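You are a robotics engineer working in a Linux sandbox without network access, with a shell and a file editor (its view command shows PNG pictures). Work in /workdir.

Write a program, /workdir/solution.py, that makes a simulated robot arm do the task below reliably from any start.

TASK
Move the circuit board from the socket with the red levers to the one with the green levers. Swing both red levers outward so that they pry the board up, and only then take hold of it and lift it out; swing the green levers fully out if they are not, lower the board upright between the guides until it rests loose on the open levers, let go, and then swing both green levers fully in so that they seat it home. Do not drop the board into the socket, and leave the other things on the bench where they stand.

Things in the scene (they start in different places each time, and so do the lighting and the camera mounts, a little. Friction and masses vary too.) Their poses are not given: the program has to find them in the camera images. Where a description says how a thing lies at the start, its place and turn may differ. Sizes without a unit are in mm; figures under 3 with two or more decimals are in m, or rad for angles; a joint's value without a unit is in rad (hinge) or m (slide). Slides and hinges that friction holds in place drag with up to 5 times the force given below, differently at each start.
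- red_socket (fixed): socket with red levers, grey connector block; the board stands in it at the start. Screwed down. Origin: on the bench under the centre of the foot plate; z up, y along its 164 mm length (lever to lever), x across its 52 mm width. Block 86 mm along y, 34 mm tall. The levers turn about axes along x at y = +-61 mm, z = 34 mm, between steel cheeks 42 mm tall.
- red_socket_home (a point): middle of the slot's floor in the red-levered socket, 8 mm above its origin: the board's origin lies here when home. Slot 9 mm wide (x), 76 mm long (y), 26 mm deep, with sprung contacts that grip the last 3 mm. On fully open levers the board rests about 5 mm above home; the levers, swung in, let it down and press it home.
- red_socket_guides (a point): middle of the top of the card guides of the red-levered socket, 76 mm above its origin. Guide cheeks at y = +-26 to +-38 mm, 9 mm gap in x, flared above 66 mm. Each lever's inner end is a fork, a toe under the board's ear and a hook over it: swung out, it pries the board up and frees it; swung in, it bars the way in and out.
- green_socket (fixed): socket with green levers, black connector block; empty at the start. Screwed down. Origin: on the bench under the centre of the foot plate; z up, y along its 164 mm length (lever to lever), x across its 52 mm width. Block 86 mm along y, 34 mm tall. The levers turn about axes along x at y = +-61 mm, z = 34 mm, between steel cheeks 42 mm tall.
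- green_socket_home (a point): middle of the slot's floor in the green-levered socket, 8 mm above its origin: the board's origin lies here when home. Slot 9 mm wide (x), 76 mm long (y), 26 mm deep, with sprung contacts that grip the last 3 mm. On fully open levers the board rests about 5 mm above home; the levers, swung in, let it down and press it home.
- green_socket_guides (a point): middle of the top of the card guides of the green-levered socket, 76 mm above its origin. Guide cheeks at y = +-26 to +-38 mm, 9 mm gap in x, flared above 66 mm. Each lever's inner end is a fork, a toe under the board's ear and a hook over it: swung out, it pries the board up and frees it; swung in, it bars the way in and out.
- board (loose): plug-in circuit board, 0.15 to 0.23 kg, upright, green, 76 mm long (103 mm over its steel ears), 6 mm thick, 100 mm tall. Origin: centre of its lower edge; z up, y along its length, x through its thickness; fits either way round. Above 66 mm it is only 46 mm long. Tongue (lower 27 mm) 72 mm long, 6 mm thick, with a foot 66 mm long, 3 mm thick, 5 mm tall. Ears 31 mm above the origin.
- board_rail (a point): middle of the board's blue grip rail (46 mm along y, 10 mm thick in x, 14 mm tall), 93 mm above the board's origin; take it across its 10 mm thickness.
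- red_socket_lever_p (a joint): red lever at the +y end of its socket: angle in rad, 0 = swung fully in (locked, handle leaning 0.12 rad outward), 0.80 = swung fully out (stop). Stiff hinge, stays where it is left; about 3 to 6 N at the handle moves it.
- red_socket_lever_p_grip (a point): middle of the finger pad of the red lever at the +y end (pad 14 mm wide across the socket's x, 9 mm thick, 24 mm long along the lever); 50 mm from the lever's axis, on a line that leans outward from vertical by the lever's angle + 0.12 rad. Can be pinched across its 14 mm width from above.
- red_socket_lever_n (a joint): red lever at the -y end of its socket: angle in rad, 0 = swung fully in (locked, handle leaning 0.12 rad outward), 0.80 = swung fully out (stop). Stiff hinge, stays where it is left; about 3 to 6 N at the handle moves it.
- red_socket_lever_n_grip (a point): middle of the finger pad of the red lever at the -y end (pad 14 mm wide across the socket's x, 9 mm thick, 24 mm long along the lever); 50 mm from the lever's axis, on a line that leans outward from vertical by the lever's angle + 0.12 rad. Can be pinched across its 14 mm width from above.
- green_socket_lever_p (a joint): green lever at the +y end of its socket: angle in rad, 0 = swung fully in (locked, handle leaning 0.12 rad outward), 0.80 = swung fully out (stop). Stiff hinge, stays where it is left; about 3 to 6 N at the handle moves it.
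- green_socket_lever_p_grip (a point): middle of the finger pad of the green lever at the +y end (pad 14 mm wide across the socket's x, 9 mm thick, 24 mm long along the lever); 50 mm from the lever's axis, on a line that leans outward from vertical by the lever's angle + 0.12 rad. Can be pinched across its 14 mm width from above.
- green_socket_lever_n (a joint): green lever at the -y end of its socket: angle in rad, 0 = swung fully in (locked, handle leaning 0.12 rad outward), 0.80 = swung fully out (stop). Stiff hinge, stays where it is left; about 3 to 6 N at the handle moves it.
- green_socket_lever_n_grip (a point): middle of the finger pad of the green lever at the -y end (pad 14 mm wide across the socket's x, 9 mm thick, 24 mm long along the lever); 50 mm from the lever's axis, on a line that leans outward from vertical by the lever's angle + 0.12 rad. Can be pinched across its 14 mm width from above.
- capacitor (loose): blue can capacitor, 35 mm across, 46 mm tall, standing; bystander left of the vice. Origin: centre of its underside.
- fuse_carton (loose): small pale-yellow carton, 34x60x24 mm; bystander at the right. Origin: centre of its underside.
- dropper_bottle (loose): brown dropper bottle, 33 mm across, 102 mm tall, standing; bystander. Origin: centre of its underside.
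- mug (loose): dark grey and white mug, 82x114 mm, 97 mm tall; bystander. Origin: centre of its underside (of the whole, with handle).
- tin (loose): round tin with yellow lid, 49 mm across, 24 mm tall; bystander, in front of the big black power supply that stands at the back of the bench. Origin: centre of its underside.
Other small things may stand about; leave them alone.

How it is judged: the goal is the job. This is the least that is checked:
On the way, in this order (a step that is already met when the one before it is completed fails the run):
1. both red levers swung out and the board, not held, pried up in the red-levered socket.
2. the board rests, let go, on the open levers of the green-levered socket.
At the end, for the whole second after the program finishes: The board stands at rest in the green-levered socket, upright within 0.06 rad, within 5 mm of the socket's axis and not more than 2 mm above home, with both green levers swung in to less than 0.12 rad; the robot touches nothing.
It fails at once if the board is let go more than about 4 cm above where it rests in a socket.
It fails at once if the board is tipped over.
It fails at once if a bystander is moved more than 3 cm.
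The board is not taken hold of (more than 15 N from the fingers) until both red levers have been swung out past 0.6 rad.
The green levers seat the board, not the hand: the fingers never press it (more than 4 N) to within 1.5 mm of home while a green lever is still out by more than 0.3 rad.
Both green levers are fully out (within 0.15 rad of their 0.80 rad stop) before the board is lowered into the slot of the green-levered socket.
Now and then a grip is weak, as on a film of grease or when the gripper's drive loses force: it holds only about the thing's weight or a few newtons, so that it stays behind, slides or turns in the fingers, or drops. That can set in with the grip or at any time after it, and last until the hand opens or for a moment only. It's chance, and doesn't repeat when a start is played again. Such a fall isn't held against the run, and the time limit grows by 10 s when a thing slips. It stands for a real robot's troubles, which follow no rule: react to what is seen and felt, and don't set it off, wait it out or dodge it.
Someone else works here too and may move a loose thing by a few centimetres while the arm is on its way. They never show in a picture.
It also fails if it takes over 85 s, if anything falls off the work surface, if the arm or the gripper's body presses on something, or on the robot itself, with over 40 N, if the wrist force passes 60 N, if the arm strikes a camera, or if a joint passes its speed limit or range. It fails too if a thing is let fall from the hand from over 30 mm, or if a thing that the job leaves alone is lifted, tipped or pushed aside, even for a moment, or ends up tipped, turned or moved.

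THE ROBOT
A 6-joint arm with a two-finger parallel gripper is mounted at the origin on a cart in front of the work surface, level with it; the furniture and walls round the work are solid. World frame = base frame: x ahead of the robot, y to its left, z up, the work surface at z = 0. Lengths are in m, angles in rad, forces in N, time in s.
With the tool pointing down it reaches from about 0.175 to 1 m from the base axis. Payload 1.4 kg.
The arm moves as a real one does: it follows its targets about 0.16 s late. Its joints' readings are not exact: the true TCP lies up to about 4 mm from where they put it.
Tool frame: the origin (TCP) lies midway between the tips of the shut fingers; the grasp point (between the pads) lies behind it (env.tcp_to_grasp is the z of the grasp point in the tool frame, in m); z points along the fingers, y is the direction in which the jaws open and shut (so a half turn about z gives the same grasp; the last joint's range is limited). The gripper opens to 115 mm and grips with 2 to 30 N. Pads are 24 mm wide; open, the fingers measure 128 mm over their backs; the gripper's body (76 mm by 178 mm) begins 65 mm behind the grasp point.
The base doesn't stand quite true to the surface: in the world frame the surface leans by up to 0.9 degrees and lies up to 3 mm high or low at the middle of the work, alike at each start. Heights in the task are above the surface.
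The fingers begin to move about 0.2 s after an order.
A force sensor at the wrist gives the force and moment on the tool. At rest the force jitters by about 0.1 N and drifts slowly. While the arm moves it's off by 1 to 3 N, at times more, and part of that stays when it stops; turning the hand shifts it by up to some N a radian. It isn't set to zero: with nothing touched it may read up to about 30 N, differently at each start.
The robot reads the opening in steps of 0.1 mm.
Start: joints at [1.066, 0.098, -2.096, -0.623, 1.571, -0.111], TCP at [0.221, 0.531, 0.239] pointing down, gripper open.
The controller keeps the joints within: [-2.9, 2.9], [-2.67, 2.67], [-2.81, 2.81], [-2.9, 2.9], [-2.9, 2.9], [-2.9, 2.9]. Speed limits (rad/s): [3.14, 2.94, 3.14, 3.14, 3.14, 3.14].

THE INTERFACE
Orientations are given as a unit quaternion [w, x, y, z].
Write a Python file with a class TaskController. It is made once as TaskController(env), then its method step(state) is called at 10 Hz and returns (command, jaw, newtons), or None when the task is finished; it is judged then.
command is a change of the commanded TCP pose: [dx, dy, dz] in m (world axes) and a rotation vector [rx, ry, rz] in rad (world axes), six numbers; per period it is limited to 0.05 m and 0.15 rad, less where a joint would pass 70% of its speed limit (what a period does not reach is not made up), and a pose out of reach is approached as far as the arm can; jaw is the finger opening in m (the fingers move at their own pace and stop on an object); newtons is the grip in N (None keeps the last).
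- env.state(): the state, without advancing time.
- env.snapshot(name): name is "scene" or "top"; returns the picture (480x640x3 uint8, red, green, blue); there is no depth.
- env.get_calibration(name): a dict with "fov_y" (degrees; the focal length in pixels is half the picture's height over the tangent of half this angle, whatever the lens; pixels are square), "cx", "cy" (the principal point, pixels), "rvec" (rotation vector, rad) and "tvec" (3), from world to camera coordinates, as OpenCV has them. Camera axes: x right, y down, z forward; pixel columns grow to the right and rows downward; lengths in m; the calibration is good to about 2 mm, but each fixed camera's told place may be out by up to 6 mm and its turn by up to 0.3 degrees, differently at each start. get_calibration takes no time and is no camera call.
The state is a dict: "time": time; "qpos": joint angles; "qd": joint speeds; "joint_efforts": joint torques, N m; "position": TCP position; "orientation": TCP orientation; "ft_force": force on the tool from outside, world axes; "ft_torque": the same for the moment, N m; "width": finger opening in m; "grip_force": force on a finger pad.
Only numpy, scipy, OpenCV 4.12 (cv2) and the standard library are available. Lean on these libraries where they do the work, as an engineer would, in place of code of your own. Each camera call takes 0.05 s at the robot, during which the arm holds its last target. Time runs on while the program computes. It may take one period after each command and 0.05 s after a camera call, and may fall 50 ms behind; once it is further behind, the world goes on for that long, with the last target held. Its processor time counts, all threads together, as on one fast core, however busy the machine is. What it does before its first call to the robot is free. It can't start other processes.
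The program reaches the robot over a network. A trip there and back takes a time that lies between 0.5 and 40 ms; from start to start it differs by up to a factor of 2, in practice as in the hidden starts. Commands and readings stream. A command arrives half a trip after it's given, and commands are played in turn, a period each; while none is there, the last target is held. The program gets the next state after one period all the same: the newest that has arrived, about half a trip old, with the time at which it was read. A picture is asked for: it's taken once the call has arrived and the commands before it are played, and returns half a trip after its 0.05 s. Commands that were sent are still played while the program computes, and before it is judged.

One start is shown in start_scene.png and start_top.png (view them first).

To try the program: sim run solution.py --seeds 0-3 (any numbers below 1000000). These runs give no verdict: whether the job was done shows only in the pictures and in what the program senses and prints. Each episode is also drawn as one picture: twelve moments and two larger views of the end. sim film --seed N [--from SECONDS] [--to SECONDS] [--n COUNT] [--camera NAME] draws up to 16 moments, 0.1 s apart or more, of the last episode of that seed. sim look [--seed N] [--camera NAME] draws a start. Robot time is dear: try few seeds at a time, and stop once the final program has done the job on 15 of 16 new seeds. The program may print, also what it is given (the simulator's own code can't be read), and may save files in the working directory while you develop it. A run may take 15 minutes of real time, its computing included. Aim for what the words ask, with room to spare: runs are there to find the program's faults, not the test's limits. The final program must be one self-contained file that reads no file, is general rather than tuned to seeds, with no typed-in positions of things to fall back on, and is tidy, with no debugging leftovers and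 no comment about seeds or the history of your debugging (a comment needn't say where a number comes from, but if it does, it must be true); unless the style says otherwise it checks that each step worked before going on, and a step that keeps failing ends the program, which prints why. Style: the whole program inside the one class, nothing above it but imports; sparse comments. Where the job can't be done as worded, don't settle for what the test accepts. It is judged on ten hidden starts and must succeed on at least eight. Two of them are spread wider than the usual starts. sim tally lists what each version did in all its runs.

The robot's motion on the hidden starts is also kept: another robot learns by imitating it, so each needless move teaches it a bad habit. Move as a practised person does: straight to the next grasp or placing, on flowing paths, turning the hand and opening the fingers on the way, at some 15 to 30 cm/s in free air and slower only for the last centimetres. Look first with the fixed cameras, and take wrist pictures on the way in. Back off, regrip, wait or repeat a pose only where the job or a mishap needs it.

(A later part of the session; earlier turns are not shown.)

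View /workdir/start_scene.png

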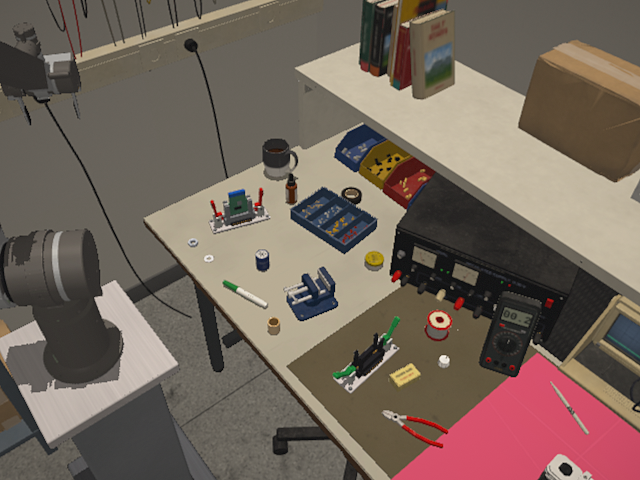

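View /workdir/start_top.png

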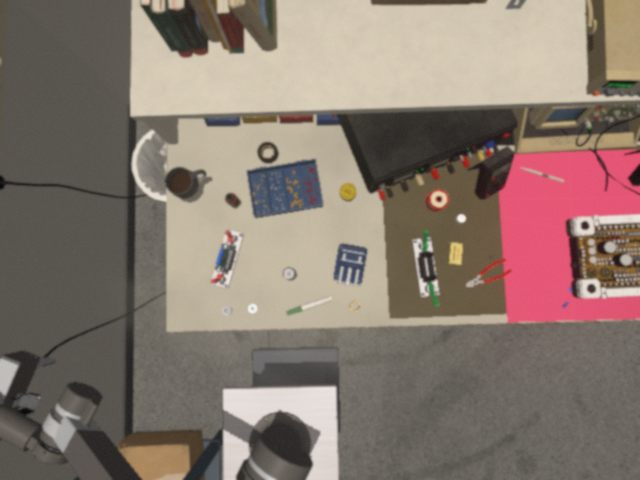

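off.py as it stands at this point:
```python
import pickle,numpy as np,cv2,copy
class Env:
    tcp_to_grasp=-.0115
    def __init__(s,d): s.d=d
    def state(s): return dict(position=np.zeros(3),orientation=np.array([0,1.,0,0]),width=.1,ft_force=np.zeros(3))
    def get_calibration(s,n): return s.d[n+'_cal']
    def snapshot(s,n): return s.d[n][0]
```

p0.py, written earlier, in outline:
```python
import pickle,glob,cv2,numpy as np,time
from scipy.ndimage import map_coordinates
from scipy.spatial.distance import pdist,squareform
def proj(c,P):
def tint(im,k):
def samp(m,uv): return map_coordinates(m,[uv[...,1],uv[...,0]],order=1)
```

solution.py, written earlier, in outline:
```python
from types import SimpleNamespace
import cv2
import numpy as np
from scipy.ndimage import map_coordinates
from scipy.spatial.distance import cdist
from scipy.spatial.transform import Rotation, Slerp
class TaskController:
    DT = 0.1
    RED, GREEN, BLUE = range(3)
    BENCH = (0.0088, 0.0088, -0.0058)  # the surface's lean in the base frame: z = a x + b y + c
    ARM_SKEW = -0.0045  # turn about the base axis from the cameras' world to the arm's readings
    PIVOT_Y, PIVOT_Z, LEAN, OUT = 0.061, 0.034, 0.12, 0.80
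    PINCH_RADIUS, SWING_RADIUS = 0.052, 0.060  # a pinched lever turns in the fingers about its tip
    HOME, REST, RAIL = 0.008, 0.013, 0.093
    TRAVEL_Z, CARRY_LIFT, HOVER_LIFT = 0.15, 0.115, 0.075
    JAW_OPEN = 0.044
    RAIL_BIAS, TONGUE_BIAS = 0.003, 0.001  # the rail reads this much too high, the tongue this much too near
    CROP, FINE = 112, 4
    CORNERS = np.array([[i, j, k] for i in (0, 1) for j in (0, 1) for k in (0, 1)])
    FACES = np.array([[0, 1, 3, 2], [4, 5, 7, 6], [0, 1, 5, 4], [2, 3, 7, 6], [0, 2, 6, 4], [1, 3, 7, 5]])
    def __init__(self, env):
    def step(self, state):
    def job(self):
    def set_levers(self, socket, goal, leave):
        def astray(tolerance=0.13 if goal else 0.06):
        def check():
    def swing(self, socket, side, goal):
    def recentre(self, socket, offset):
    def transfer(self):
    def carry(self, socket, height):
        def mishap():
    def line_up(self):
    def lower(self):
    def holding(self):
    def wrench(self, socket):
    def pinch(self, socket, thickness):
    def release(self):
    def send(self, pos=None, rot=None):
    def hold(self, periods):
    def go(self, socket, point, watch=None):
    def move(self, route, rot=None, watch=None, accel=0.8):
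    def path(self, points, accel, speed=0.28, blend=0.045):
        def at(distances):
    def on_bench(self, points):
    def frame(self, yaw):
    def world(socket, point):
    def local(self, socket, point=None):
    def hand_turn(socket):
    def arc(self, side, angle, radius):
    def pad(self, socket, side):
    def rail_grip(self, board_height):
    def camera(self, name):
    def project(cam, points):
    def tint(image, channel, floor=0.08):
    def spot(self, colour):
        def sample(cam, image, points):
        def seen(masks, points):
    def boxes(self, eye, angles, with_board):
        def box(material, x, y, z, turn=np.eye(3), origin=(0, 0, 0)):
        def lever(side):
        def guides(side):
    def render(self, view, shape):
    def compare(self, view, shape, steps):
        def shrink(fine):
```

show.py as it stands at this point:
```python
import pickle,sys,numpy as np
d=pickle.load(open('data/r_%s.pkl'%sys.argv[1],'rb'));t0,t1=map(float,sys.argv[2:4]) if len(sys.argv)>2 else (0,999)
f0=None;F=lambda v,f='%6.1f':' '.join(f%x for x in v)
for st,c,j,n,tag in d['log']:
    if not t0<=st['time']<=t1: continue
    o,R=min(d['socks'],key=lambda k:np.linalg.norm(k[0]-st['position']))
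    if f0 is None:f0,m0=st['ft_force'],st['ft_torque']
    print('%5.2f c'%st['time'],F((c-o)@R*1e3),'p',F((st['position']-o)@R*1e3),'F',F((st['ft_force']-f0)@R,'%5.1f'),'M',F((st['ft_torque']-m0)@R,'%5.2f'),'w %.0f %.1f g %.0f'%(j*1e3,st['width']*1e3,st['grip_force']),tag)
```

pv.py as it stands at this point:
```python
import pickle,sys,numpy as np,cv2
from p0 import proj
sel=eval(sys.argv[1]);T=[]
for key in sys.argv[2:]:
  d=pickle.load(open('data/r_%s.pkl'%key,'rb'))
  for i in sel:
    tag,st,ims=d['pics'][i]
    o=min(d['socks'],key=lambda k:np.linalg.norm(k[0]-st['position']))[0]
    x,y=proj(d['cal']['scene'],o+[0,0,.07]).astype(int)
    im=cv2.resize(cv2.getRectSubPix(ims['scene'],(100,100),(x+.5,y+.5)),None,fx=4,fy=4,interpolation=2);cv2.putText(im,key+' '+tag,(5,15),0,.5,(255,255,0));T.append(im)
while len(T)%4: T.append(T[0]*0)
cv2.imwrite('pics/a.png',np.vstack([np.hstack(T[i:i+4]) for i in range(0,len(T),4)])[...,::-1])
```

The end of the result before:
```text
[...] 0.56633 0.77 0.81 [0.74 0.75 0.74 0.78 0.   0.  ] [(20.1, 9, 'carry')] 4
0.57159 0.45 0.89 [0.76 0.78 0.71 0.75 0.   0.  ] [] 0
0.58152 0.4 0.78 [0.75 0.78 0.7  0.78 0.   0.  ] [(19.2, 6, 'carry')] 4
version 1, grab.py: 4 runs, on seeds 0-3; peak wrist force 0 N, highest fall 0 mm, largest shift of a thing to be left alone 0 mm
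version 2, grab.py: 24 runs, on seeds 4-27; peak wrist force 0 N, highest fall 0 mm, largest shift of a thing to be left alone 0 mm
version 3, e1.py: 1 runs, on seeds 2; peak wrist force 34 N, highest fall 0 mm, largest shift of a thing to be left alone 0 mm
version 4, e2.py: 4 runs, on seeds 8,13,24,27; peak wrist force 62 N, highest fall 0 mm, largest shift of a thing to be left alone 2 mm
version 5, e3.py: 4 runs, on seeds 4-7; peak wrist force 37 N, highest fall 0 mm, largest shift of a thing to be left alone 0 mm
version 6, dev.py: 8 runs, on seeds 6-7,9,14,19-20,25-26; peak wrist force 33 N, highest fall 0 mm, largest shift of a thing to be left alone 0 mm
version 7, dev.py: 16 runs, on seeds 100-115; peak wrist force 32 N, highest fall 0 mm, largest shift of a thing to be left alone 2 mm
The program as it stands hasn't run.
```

```bash
cd /workdir; cat > r5.py <<'E'
from off import *
from solution import TaskController as T
keys=dict(zip(range(100,116),'0.56511 0.57385 0.56716 0.58152 0.55140 0.56468 0.57447 0.57613 0.55775 0.57883 0.56688 0.58127 0.58478 0.55632 0.55364 0.57159'.split()))
D=[];O=[]
for seed,key in keys.items():
    d=pickle.load(open('data/r_%s.pkl'%key,'rb'));P=d['pics']
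    a,b=P[0][2]['scene'].astype(int),P[-1][2]['scene'].astype(int)
    im=np.clip(128+(b-a)*2,0,255).astype(np.uint8)[110:450,140:520].copy();cv2.putText(im,str(seed),(5,330),0,.6,(255,255,0));D.append(im)
    if seed in(100,102,105,107,108,113):
        env=Env({'scene':[P[0][2]['scene']],'top':[P[1][2]['top']],'scene_cal':d['cal']['scene'],'top_cal':d['cal']['top']})
        c=T(env);c.cams=[c.camera(n) for n in('scene','top')];g=c.locate(1);v=g.view;v.cam.image=P[5][2]['scene']
        sh=np.array([np.arctan2(g.seen_R[1,0],g.seen_R[0,0]),.75,.75]);st=np.diag([.012,.03,.03])[1:]
        for i in range(10):
            r,J=c.compare(v,sh,st);sh-=np.linalg.lstsq(J[:,2:],r,rcond=None)[0]@st
        print(seed,sh.round(3))
cv2.imwrite('pics/a.png',np.vstack([np.hstack(D[i:i+4]) for i in range(0,16,4)])[...,::-1])
E
python3 r5.py
```

View /workdir/pics/a.png

```text
100 [1.852 0.766 0.771]
102 [1.615 0.771 0.791]
105 [1.599 0.766 0.752]
107 [1.913 0.782 0.759]
108 [1.843 0.743 0.764]
113 [1.341 0.778 0.773]
```

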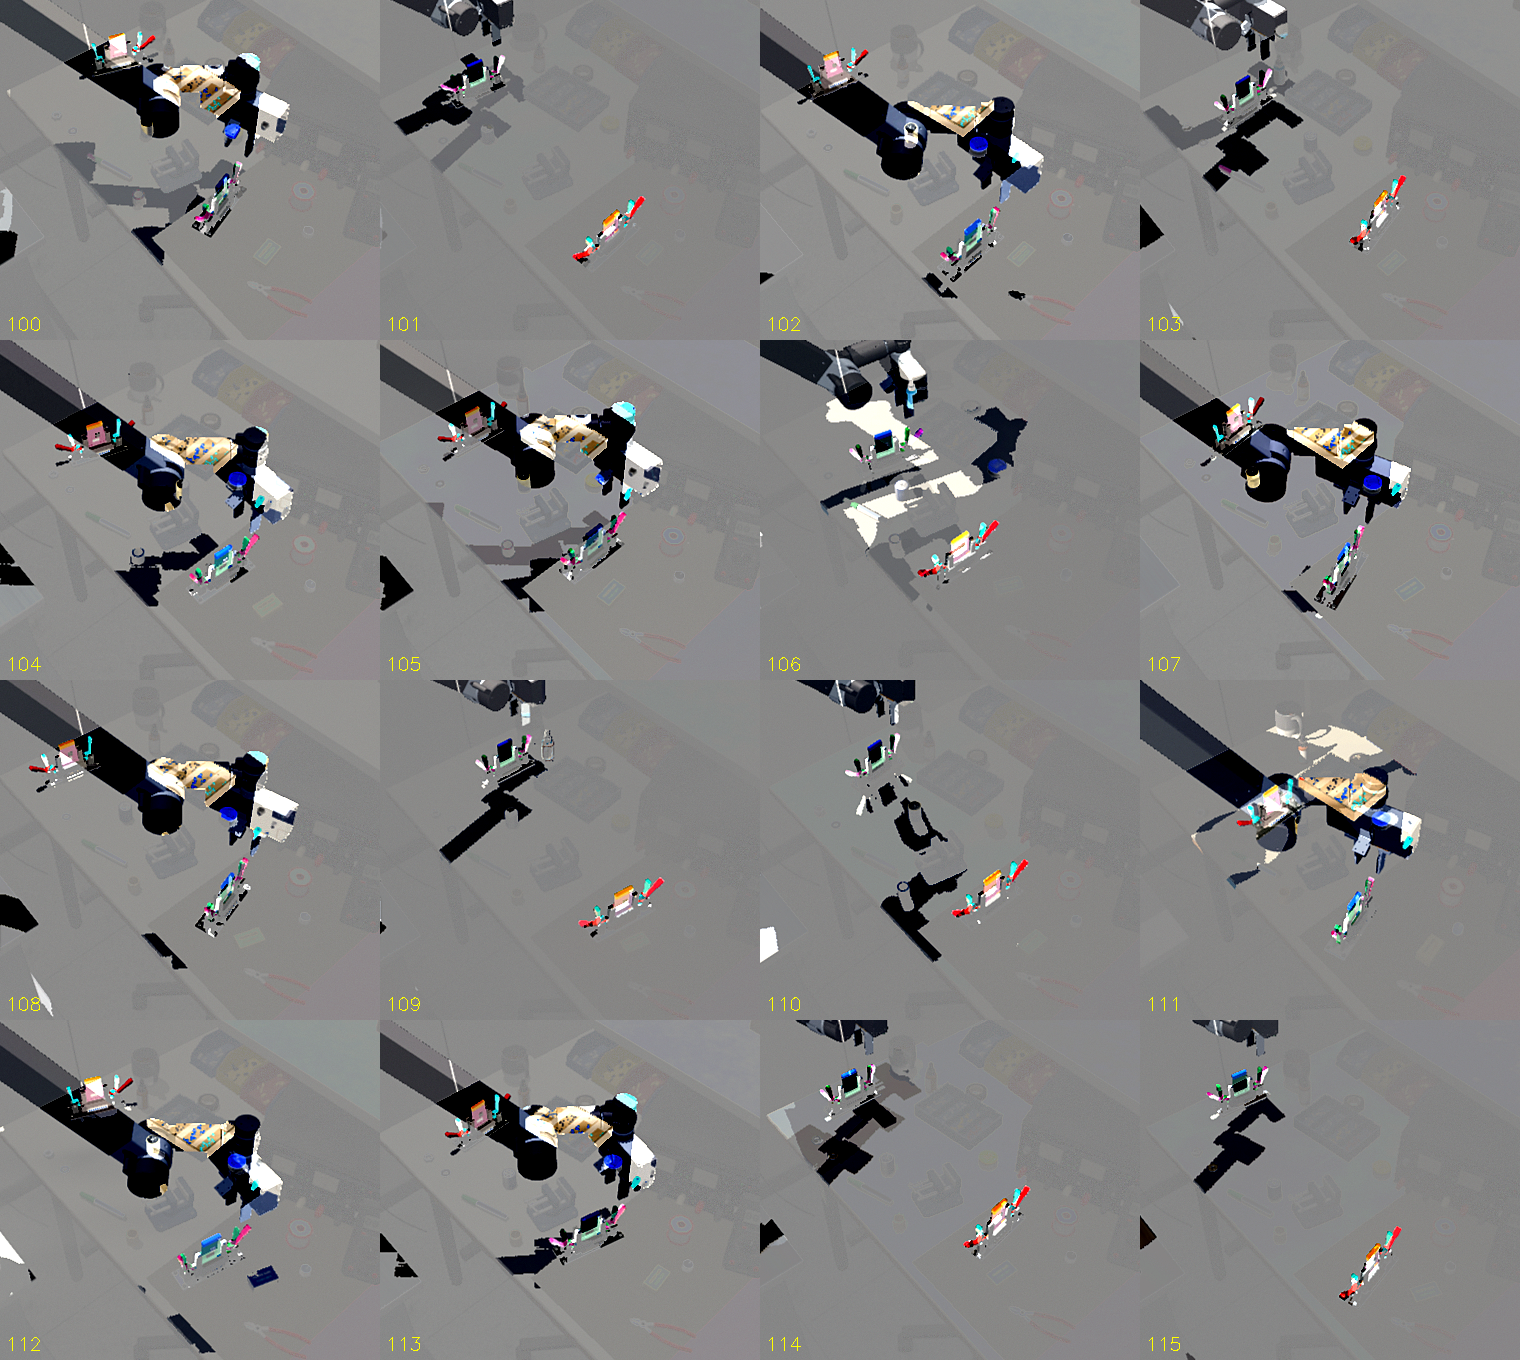

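```bash
cd /workdir; python3 - <<'E'
import pickle,cv2,numpy as np
from p0 import proj
d=pickle.load(open('data/r_0.57883.pkl','rb'));o,R=d['socks'][1];T=[]
for i in(0,1,2,3,4,-5,-4,-3):
    tag,st,ims=d['pics'][i];n=list(ims)[0]
    x,y=proj(d['cal'][n],o+R@[0,-.08,.06]).astype(int)
    im=cv2.resize(cv2.getRectSubPix(ims[n],(80,80),(x+.5,y+.5)),None,fx=5,fy=5,interpolation=2);cv2.putText(im,tag,(5,15),0,.5,(255,255,0));T.append(im)
cv2.imwrite('pics/a.png',np.vstack([np.hstack(T[:4]),np.hstack(T[4:]),np.hstack([cv2.absdiff(T[i],T[0])*2 for i in(2,3,5,7)])])[...,::-1])
E
python3 show.py 0.57883 3 7.5;python3 show.py 0.57883 28.3 31; sim film --seed 109 --from 3.4 --to 6.4 --n 12 --camera scene
```

View /workdir/pics/a.png

```text
 3.08 c   61.9    0.8  165.1 p  104.7   55.5  176.2 F   0.0   0.0   0.0 M  0.00  0.00  0.00 w 52 52.0 g 0 go/move
 3.17 c   44.9  -20.5  161.2 p   87.8   34.3  172.3 F  -0.5  -0.2  -0.1 M  0.06 -0.01  0.02 w 52 52.0 g 0 go/move
 3.27 c   27.9  -41.7  157.2 p   70.8   13.0  168.4 F  -0.2  -0.1  -0.9 M  0.12 -0.02  0.02 w 52 52.0 g 0 go/move
 3.38 c   13.1  -60.3  151.5 p   53.9   -8.4  164.6 F   0.7  -0.9  -1.3 M  0.13 -0.04  0.02 w 52 52.0 g 0 go/move
 3.48 c    3.6  -72.1  141.2 p   37.0  -29.6  160.6 F   0.7  -0.3  -0.6 M  0.16 -0.03  0.02 w 52 52.0 g 0 go/move
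 3.58 c   -1.6  -78.7  126.3 p   21.2  -49.6  156.0 F   0.4  -0.2  -1.0 M  0.14 -0.03  0.02 w 52 52.0 g 0 go/move
 3.67 c   -3.0  -80.4  105.4 p    8.7  -65.2  148.2 F  -0.5  -0.8  -0.2 M  0.15 -0.02  0.03 w 52 52.0 g 0 go/move
 3.77 c   -3.0  -80.4   86.2 p    0.8  -75.1  136.1 F  -0.2  -0.8  -0.7 M  0.15 -0.03  0.03 w 52 52.0 g 0 go/move
 3.88 c   -3.0  -80.4   74.7 p   -3.0  -79.8  118.9 F  -0.0  -0.5  -0.5 M  0.16 -0.03  0.03 w 52 52.0 g 0 go/move
 3.98 c   -3.0  -80.4   70.7 p   -4.1  -80.7   98.9 F  -0.0  -0.8  -1.0 M  0.16 -0.05  0.03 w 52 52.0 g 0 go/move
 4.08 c   -3.0  -80.4   70.7 p   -4.3  -80.1   82.2 F  -0.6  -0.2  -1.3 M  0.17 -0.05  0.03 w 0 52.0 g 0 swing/pinch
 4.17 c   -3.0  -80.4   70.7 p   -4.4  -79.7   73.2 F   0.0  -0.9  -1.6 M  0.18 -0.04  0.02 w 0 52.0 g 0 swing/pinch
 4.28 c   -3.0  -80.4   70.7 p   -4.2  -80.2   71.6 F  -0.3  -0.4  -1.2 M  0.17 -0.05  0.04 w 0 52.0 g 0 swing/pinch
 4.38 c   -3.0  -80.4   70.7 p   -3.7  -80.5   72.0 F   0.2  -0.3  -1.0 M  0.18 -0.05  0.03 w 0 43.4 g 0 swing/pinch
 4.47 c   -3.0  -80.4   70.7 p   -3.3  -80.5   72.0 F   0.1  -0.2  -0.9 M  0.17 -0.05  0.03 w 0 28.4 g 0 swing/pinch
 4.58 c   -2.1  -80.4   70.7 p   -1.4  -80.5   72.2 F   7.5  -4.7  -7.6 M -0.56 -1.37  0.00 w 0 15.8 g 4 pinch/move
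 4.67 c   -2.1  -80.4   70.7 p   -0.4  -80.5   72.3 F   6.5  -4.7  -6.8 M -0.59 -1.19  0.01 w 0 14.0 g 4 pinch/hold
 4.78 c   -1.8  -82.0   69.9 p   -0.3  -80.5   72.3 F   5.0  -4.0  -6.1 M -0.45 -0.90  0.01 w 0 14.0 g 4 swing/a 0.26 L -5.2
 4.88 c   -1.6  -85.2   68.3 p   -0.3  -80.5   72.2 F   4.1  -1.2  -3.9 M  0.03 -0.73  0.02 w 0 13.9 g 14 swing/a 0.26 L -1.8
 4.97 c   -1.4  -90.0   65.8 p   -0.2  -80.8   72.0 F   2.7  10.4   7.1 M  2.18 -0.47  0.05 w 0 13.9 g 14 swing/a 0.27 L 13.1
 5.08 c   -1.4  -94.5   62.8 p   -0.1  -82.8   71.2 F   1.0  11.5   7.9 M  2.48 -0.23  0.04 w 0 13.9 g 19 swing/a 0.31 L 14.6
 5.17 c   -1.4  -98.7   59.5 p   -0.0  -86.5   69.3 F  -0.6  11.6   8.6 M  2.51  0.20  0.04 w 0 13.9 g 20 swing/a 0.38 L 15.1
 5.28 c   -1.4 -102.5   55.7 p    0.0  -91.2   66.6 F  -1.8  11.3   8.6 M  2.54  0.35  0.05 w 0 13.9 g 21 swing/a 0.46 L 15.2
 5.38 c   -1.5 -104.9   53.0 p    0.0  -95.7   63.5 F  -1.8  12.0   9.6 M  2.53  0.31  0.05 w 0 13.9 g 21 swing/a 0.56 L 16.4
 5.47 c   -1.6 -106.2   51.3 p    0.0  -99.8   60.2 F  -1.0  11.3  10.4 M  2.46  0.26  0.06 w 0 13.9 g 22 swing/a 0.64 L 16.4
 5.58 c   -1.6 -107.0   50.3 p    0.0 -103.1   57.1 F  -0.6  10.8  10.2 M  2.39  0.19  0.05 w 0 13.9 g 21 swing/a 0.72 L 15.9
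 5.67 c   -1.6 -107.6   49.3 p    0.0 -105.2   54.9 F  -0.9  10.1  10.5 M  2.31  0.16  0.04 w 0 13.9 g 21 swing/a 0.77 L 15.7
 5.78 c   -1.6 -108.3   48.2 p    0.0 -106.4   53.5 F  -0.9  10.0  10.5 M  2.28  0.15  0.05 w 0 13.9 g 21 swing/a 0.80 L 15.6
 5.88 c   -1.7 -108.9   47.2 p    0.0 -107.2   52.6 F  -1.0  10.2  10.6 M  2.30  0.15  0.04 w 0 13.9 g 21 swing/a 0.82 L 15.8
 5.97 c    0.1 -107.8   51.9 p    0.1 -107.8   51.9 F  -1.8  17.4  18.0 M  3.56  0.36  0.05 w 44 13.9 g 21 a 0.83 L 26.0/release
 6.08 c    0.1 -104.2   52.8 p    0.1 -108.2   51.4 F  -2.9  21.6  21.4 M  4.23  0.54  0.06 w 44 13.9 g 21 go/move
 6.17 c    0.1  -93.6   55.6 p    0.0 -108.0   51.7 F  -0.9   4.6   1.4 M  1.13  0.16  0.02 w 44 13.9 g 21 go/move
 6.28 c    0.1  -76.0   60.2 p    0.0 -106.7   52.9 F   0.2  -0.8  -1.3 M  0.15 -0.06  0.02 w 44 22.5 g 0 go/move
 6.38 c    0.1  -51.6   66.5 p   -0.1  -99.7   54.6 F   0.2  -1.0  -1.8 M  0.14 -0.04  0.02 w 44 37.5 g 0 go/move
 6.47 c    0.0  -25.5   72.6 p   -0.2  -85.1   57.5 F   1.1  -0.6  -1.2 M  0.15 -0.04  0.03 w 44 43.2 g 0 go/move
 6.58 c    0.0    1.0   75.8 p   -0.1  -64.5   62.9 F  -0.5  -0.9  -0.5 M  0.14 -0.05  0.03 w 44 43.9 g 0 go/move
 6.67 c    0.0   27.8   75.7 p   -0.1  -39.9   69.3 F  -0.0  -0.4  -0.9 M  0.17 -0.04  0.02 w 44 43.9 g 0 go/move
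 6.78 c    0.0   52.8   72.9 p    0.1  -14.1   74.7 F   0.3  -0.9  -0.9 M  0.17 -0.05  0.02 w 44 44.1 g 0 go/move
 6.88 c    0.0   70.9   70.4 p    0.2   12.1   77.0 F   0.0  -1.1  -0.8 M  0.17 -0.05  0.03 w 44 44.1 g 0 go/move
 6.97 c    0.0   81.7   68.9 p    0.2   37.9   75.9 F   0.3  -0.4  -1.4 M  0.19 -0.05  0.04 w 44 44.1 g 0 go/move
 7.08 c    0.0   85.4   68.4 p    0.1   60.3   73.0 F   0.2   0.1  -1.1 M  0.22 -0.05  0.02 w 44 44.1 g 0 go/move
 7.17 c    0.0   85.4   68.4 p   -0.0   75.6   70.7 F   0.4   0.5  -1.1 M  0.23 -0.05  0.02 w 0 44.1 g 0 swing/pinch
 7.28 c    0.0   85.4   68.4 p    0.0   82.9   69.6 F  -0.2   0.3  -0.9 M  0.20 -0.05  0.02 w 0 44.1 g 0 swing/pinch
 7.38 c    0.0   85.4   68.4 p    0.2   84.1   69.5 F  -0.1  -0.5  -1.0 M  0.19 -0.05  0.03 w 0 44.1 g 0 swing/pinch
 7.47 c    0.0   85.4   68.4 p    0.3   83.8   69.8 F   0.0  -0.5  -0.8 M  0.17 -0.06  0.02 w 0 35.3 g 0 swing/pinch
28.35 c    0.0    3.5   77.9 p    1.0   48.6   80.2 F   0.0   0.0   0.0 M  0.00  0.00  0.00 w 44 37.5 g 0 go/move
28.45 c    0.0  -22.1   74.2 p    1.0   35.0   80.5 F  -0.5   0.3   0.1 M  0.01 -0.00 -0.01 w 44 43.2 g 0 go/move
28.55 c    0.0  -47.5   68.7 p    1.0   14.8   80.4 F  -0.4   0.4  -0.3 M -0.01 -0.00 -0.00 w 44 43.9 g 0 go/move
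28.65 c    0.0  -70.7   63.2 p    1.1   -9.8   78.7 F  -1.4  -0.5  -0.0 M -0.03  0.01 -0.00 w 44 43.9 g 0 go/move
28.75 c    0.0  -87.4   59.2 p    1.0  -35.3   74.3 F  -1.3  -0.3  -0.0 M -0.05 -0.01 -0.00 w 44 44.1 g 0 go/move
28.85 c    0.0  -97.4   56.8 p    0.9  -59.2   68.5 F  -1.5  -1.1  -0.3 M -0.06 -0.00 -0.01 w 44 44.1 g 0 go/move
28.95 c    0.0 -100.7   56.0 p    0.8  -79.0   63.0 F  -1.3  -0.3  -0.9 M -0.07 -0.00 -0.01 w 44 44.1 g 0 go/move
29.05 c    0.0 -100.7   56.0 p    0.7  -92.6   59.2 F  -1.1  -0.9  -0.4 M -0.07 -0.00 -0.00 w 0 44.1 g 0 swing/pinch
29.15 c    0.0 -100.7   56.0 p    0.5  -99.2   57.2 F  -0.9  -0.5  -0.8 M -0.06 -0.00 -0.00 w 0 44.1 g 0 swing/pinch
29.25 c    0.0 -100.7   56.0 p    0.4 -100.3   56.6 F  -0.6  -0.1  -0.6 M -0.04  0.00  0.00 w 0 44.1 g 0 swing/pinch
29.35 c    0.0 -100.7   56.0 p    0.3 -100.1   56.5 F  -0.8  -0.1  -0.8 M -0.03  0.00 -0.00 w 0 35.3 g 0 swing/pinch
29.45 c    0.0 -100.7   56.0 p    0.3 -100.1   56.4 F  -0.7  -0.2  -0.6 M -0.02  0.00  0.00 w 0 20.3 g 0 swing/pinch
29.55 c   -0.0  -99.5   57.4 p    0.0 -100.2   56.5 F  -1.3   1.8   0.9 M  0.37  0.11 -0.02 w 0 14.0 g 4 swing/a 0.75 L -2.5
29.65 c   -0.0  -97.0   60.0 p    0.0 -100.2   56.5 F  -1.5   2.8   1.0 M  0.49  0.15 -0.01 w 0 13.9 g 14 swing/a 0.75 L -3.1
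29.75 c   -0.0  -92.9   63.5 p   -0.0 -100.0   56.7 F  -0.7  -4.3  -7.6 M -0.84 -0.01 -0.02 w 0 13.9 g 14 swing/a 0.74 L 8.0
29.85 c   -0.0  -88.6   66.8 p   -0.1  -98.8   58.2 F  -0.0 -10.1 -11.2 M -1.92 -0.23 -0.02 w 0 13.9 g 16 swing/a 0.71 L 14.5
29.95 c    0.1  -84.0   69.6 p   -0.2  -95.9   61.1 F   2.2 -10.3 -12.0 M -2.02 -0.54 -0.02 w 0 13.9 g 20 swing/a 0.64 L 15.2
30.05 c    0.3  -79.1   71.9 p   -0.2  -92.0   64.7 F   2.9 -10.7 -11.8 M -1.99 -0.70 -0.00 w 0 13.8 g 21 swing/a 0.56 L 15.3
30.15 c    0.5  -74.0   73.8 p   -0.2  -87.7   68.1 F   2.5 -11.4 -11.5 M -2.05 -0.59 -0.01 w 0 13.8 g 21 swing/a 0.47 L 15.4
30.25 c    0.6  -68.8   75.2 p   -0.2  -83.2   71.0 F   1.6 -11.6 -10.4 M -2.08 -0.50 -0.01 w 0 13.8 g 21 swing/a 0.38 L 14.8
30.35 c    0.7  -64.4   75.9 p   -0.1  -78.6   73.5 F   1.5 -11.3 -10.1 M -2.15 -0.44  0.00 w 0 13.8 g 20 swing/a 0.29 L 14.0
30.45 c    0.8  -61.7   76.0 p   -0.1  -73.8   75.6 F   1.3 -11.7  -9.3 M -2.20 -0.38 -0.00 w 0 13.8 g 20 swing/a 0.21 L 13.8
30.55 c    0.8  -60.1   76.0 p   -0.1  -69.4   77.1 F   0.8 -12.8  -8.8 M -2.28 -0.33 -0.00 w 0 13.8 g 20 swing/a 0.13 L 14.3
30.65 c    0.9  -58.9   75.8 p   -0.1  -66.1   77.9 F   1.1 -13.1  -8.4 M -2.41 -0.30 -0.00 w 0 13.8 g 20 swing/a 0.07 L 14.2
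30.75 c    1.0  -57.6   75.6 p   -0.1  -64.2   78.3 F   0.6 -13.5  -7.9 M -2.43 -0.25  0.00 w 0 13.6 g 20 swing/a 0.04 L 14.3
30.85 c    1.0  -56.4   75.5 p   -0.1  -63.0   78.5 F   0.4 -13.5  -7.3 M -2.48 -0.21 -0.01 w 0 13.6 g 20 swing/a 0.02 L 14.2
30.95 c    1.1  -55.2   75.3 p   -0.1  -62.1   78.7 F   0.4 -13.7  -6.7 M -2.51 -0.18 -0.01 w 0 13.6 g 20 swing/a 0.01 L 14.2
picture: /workdir/pics/part_0_109.png
```

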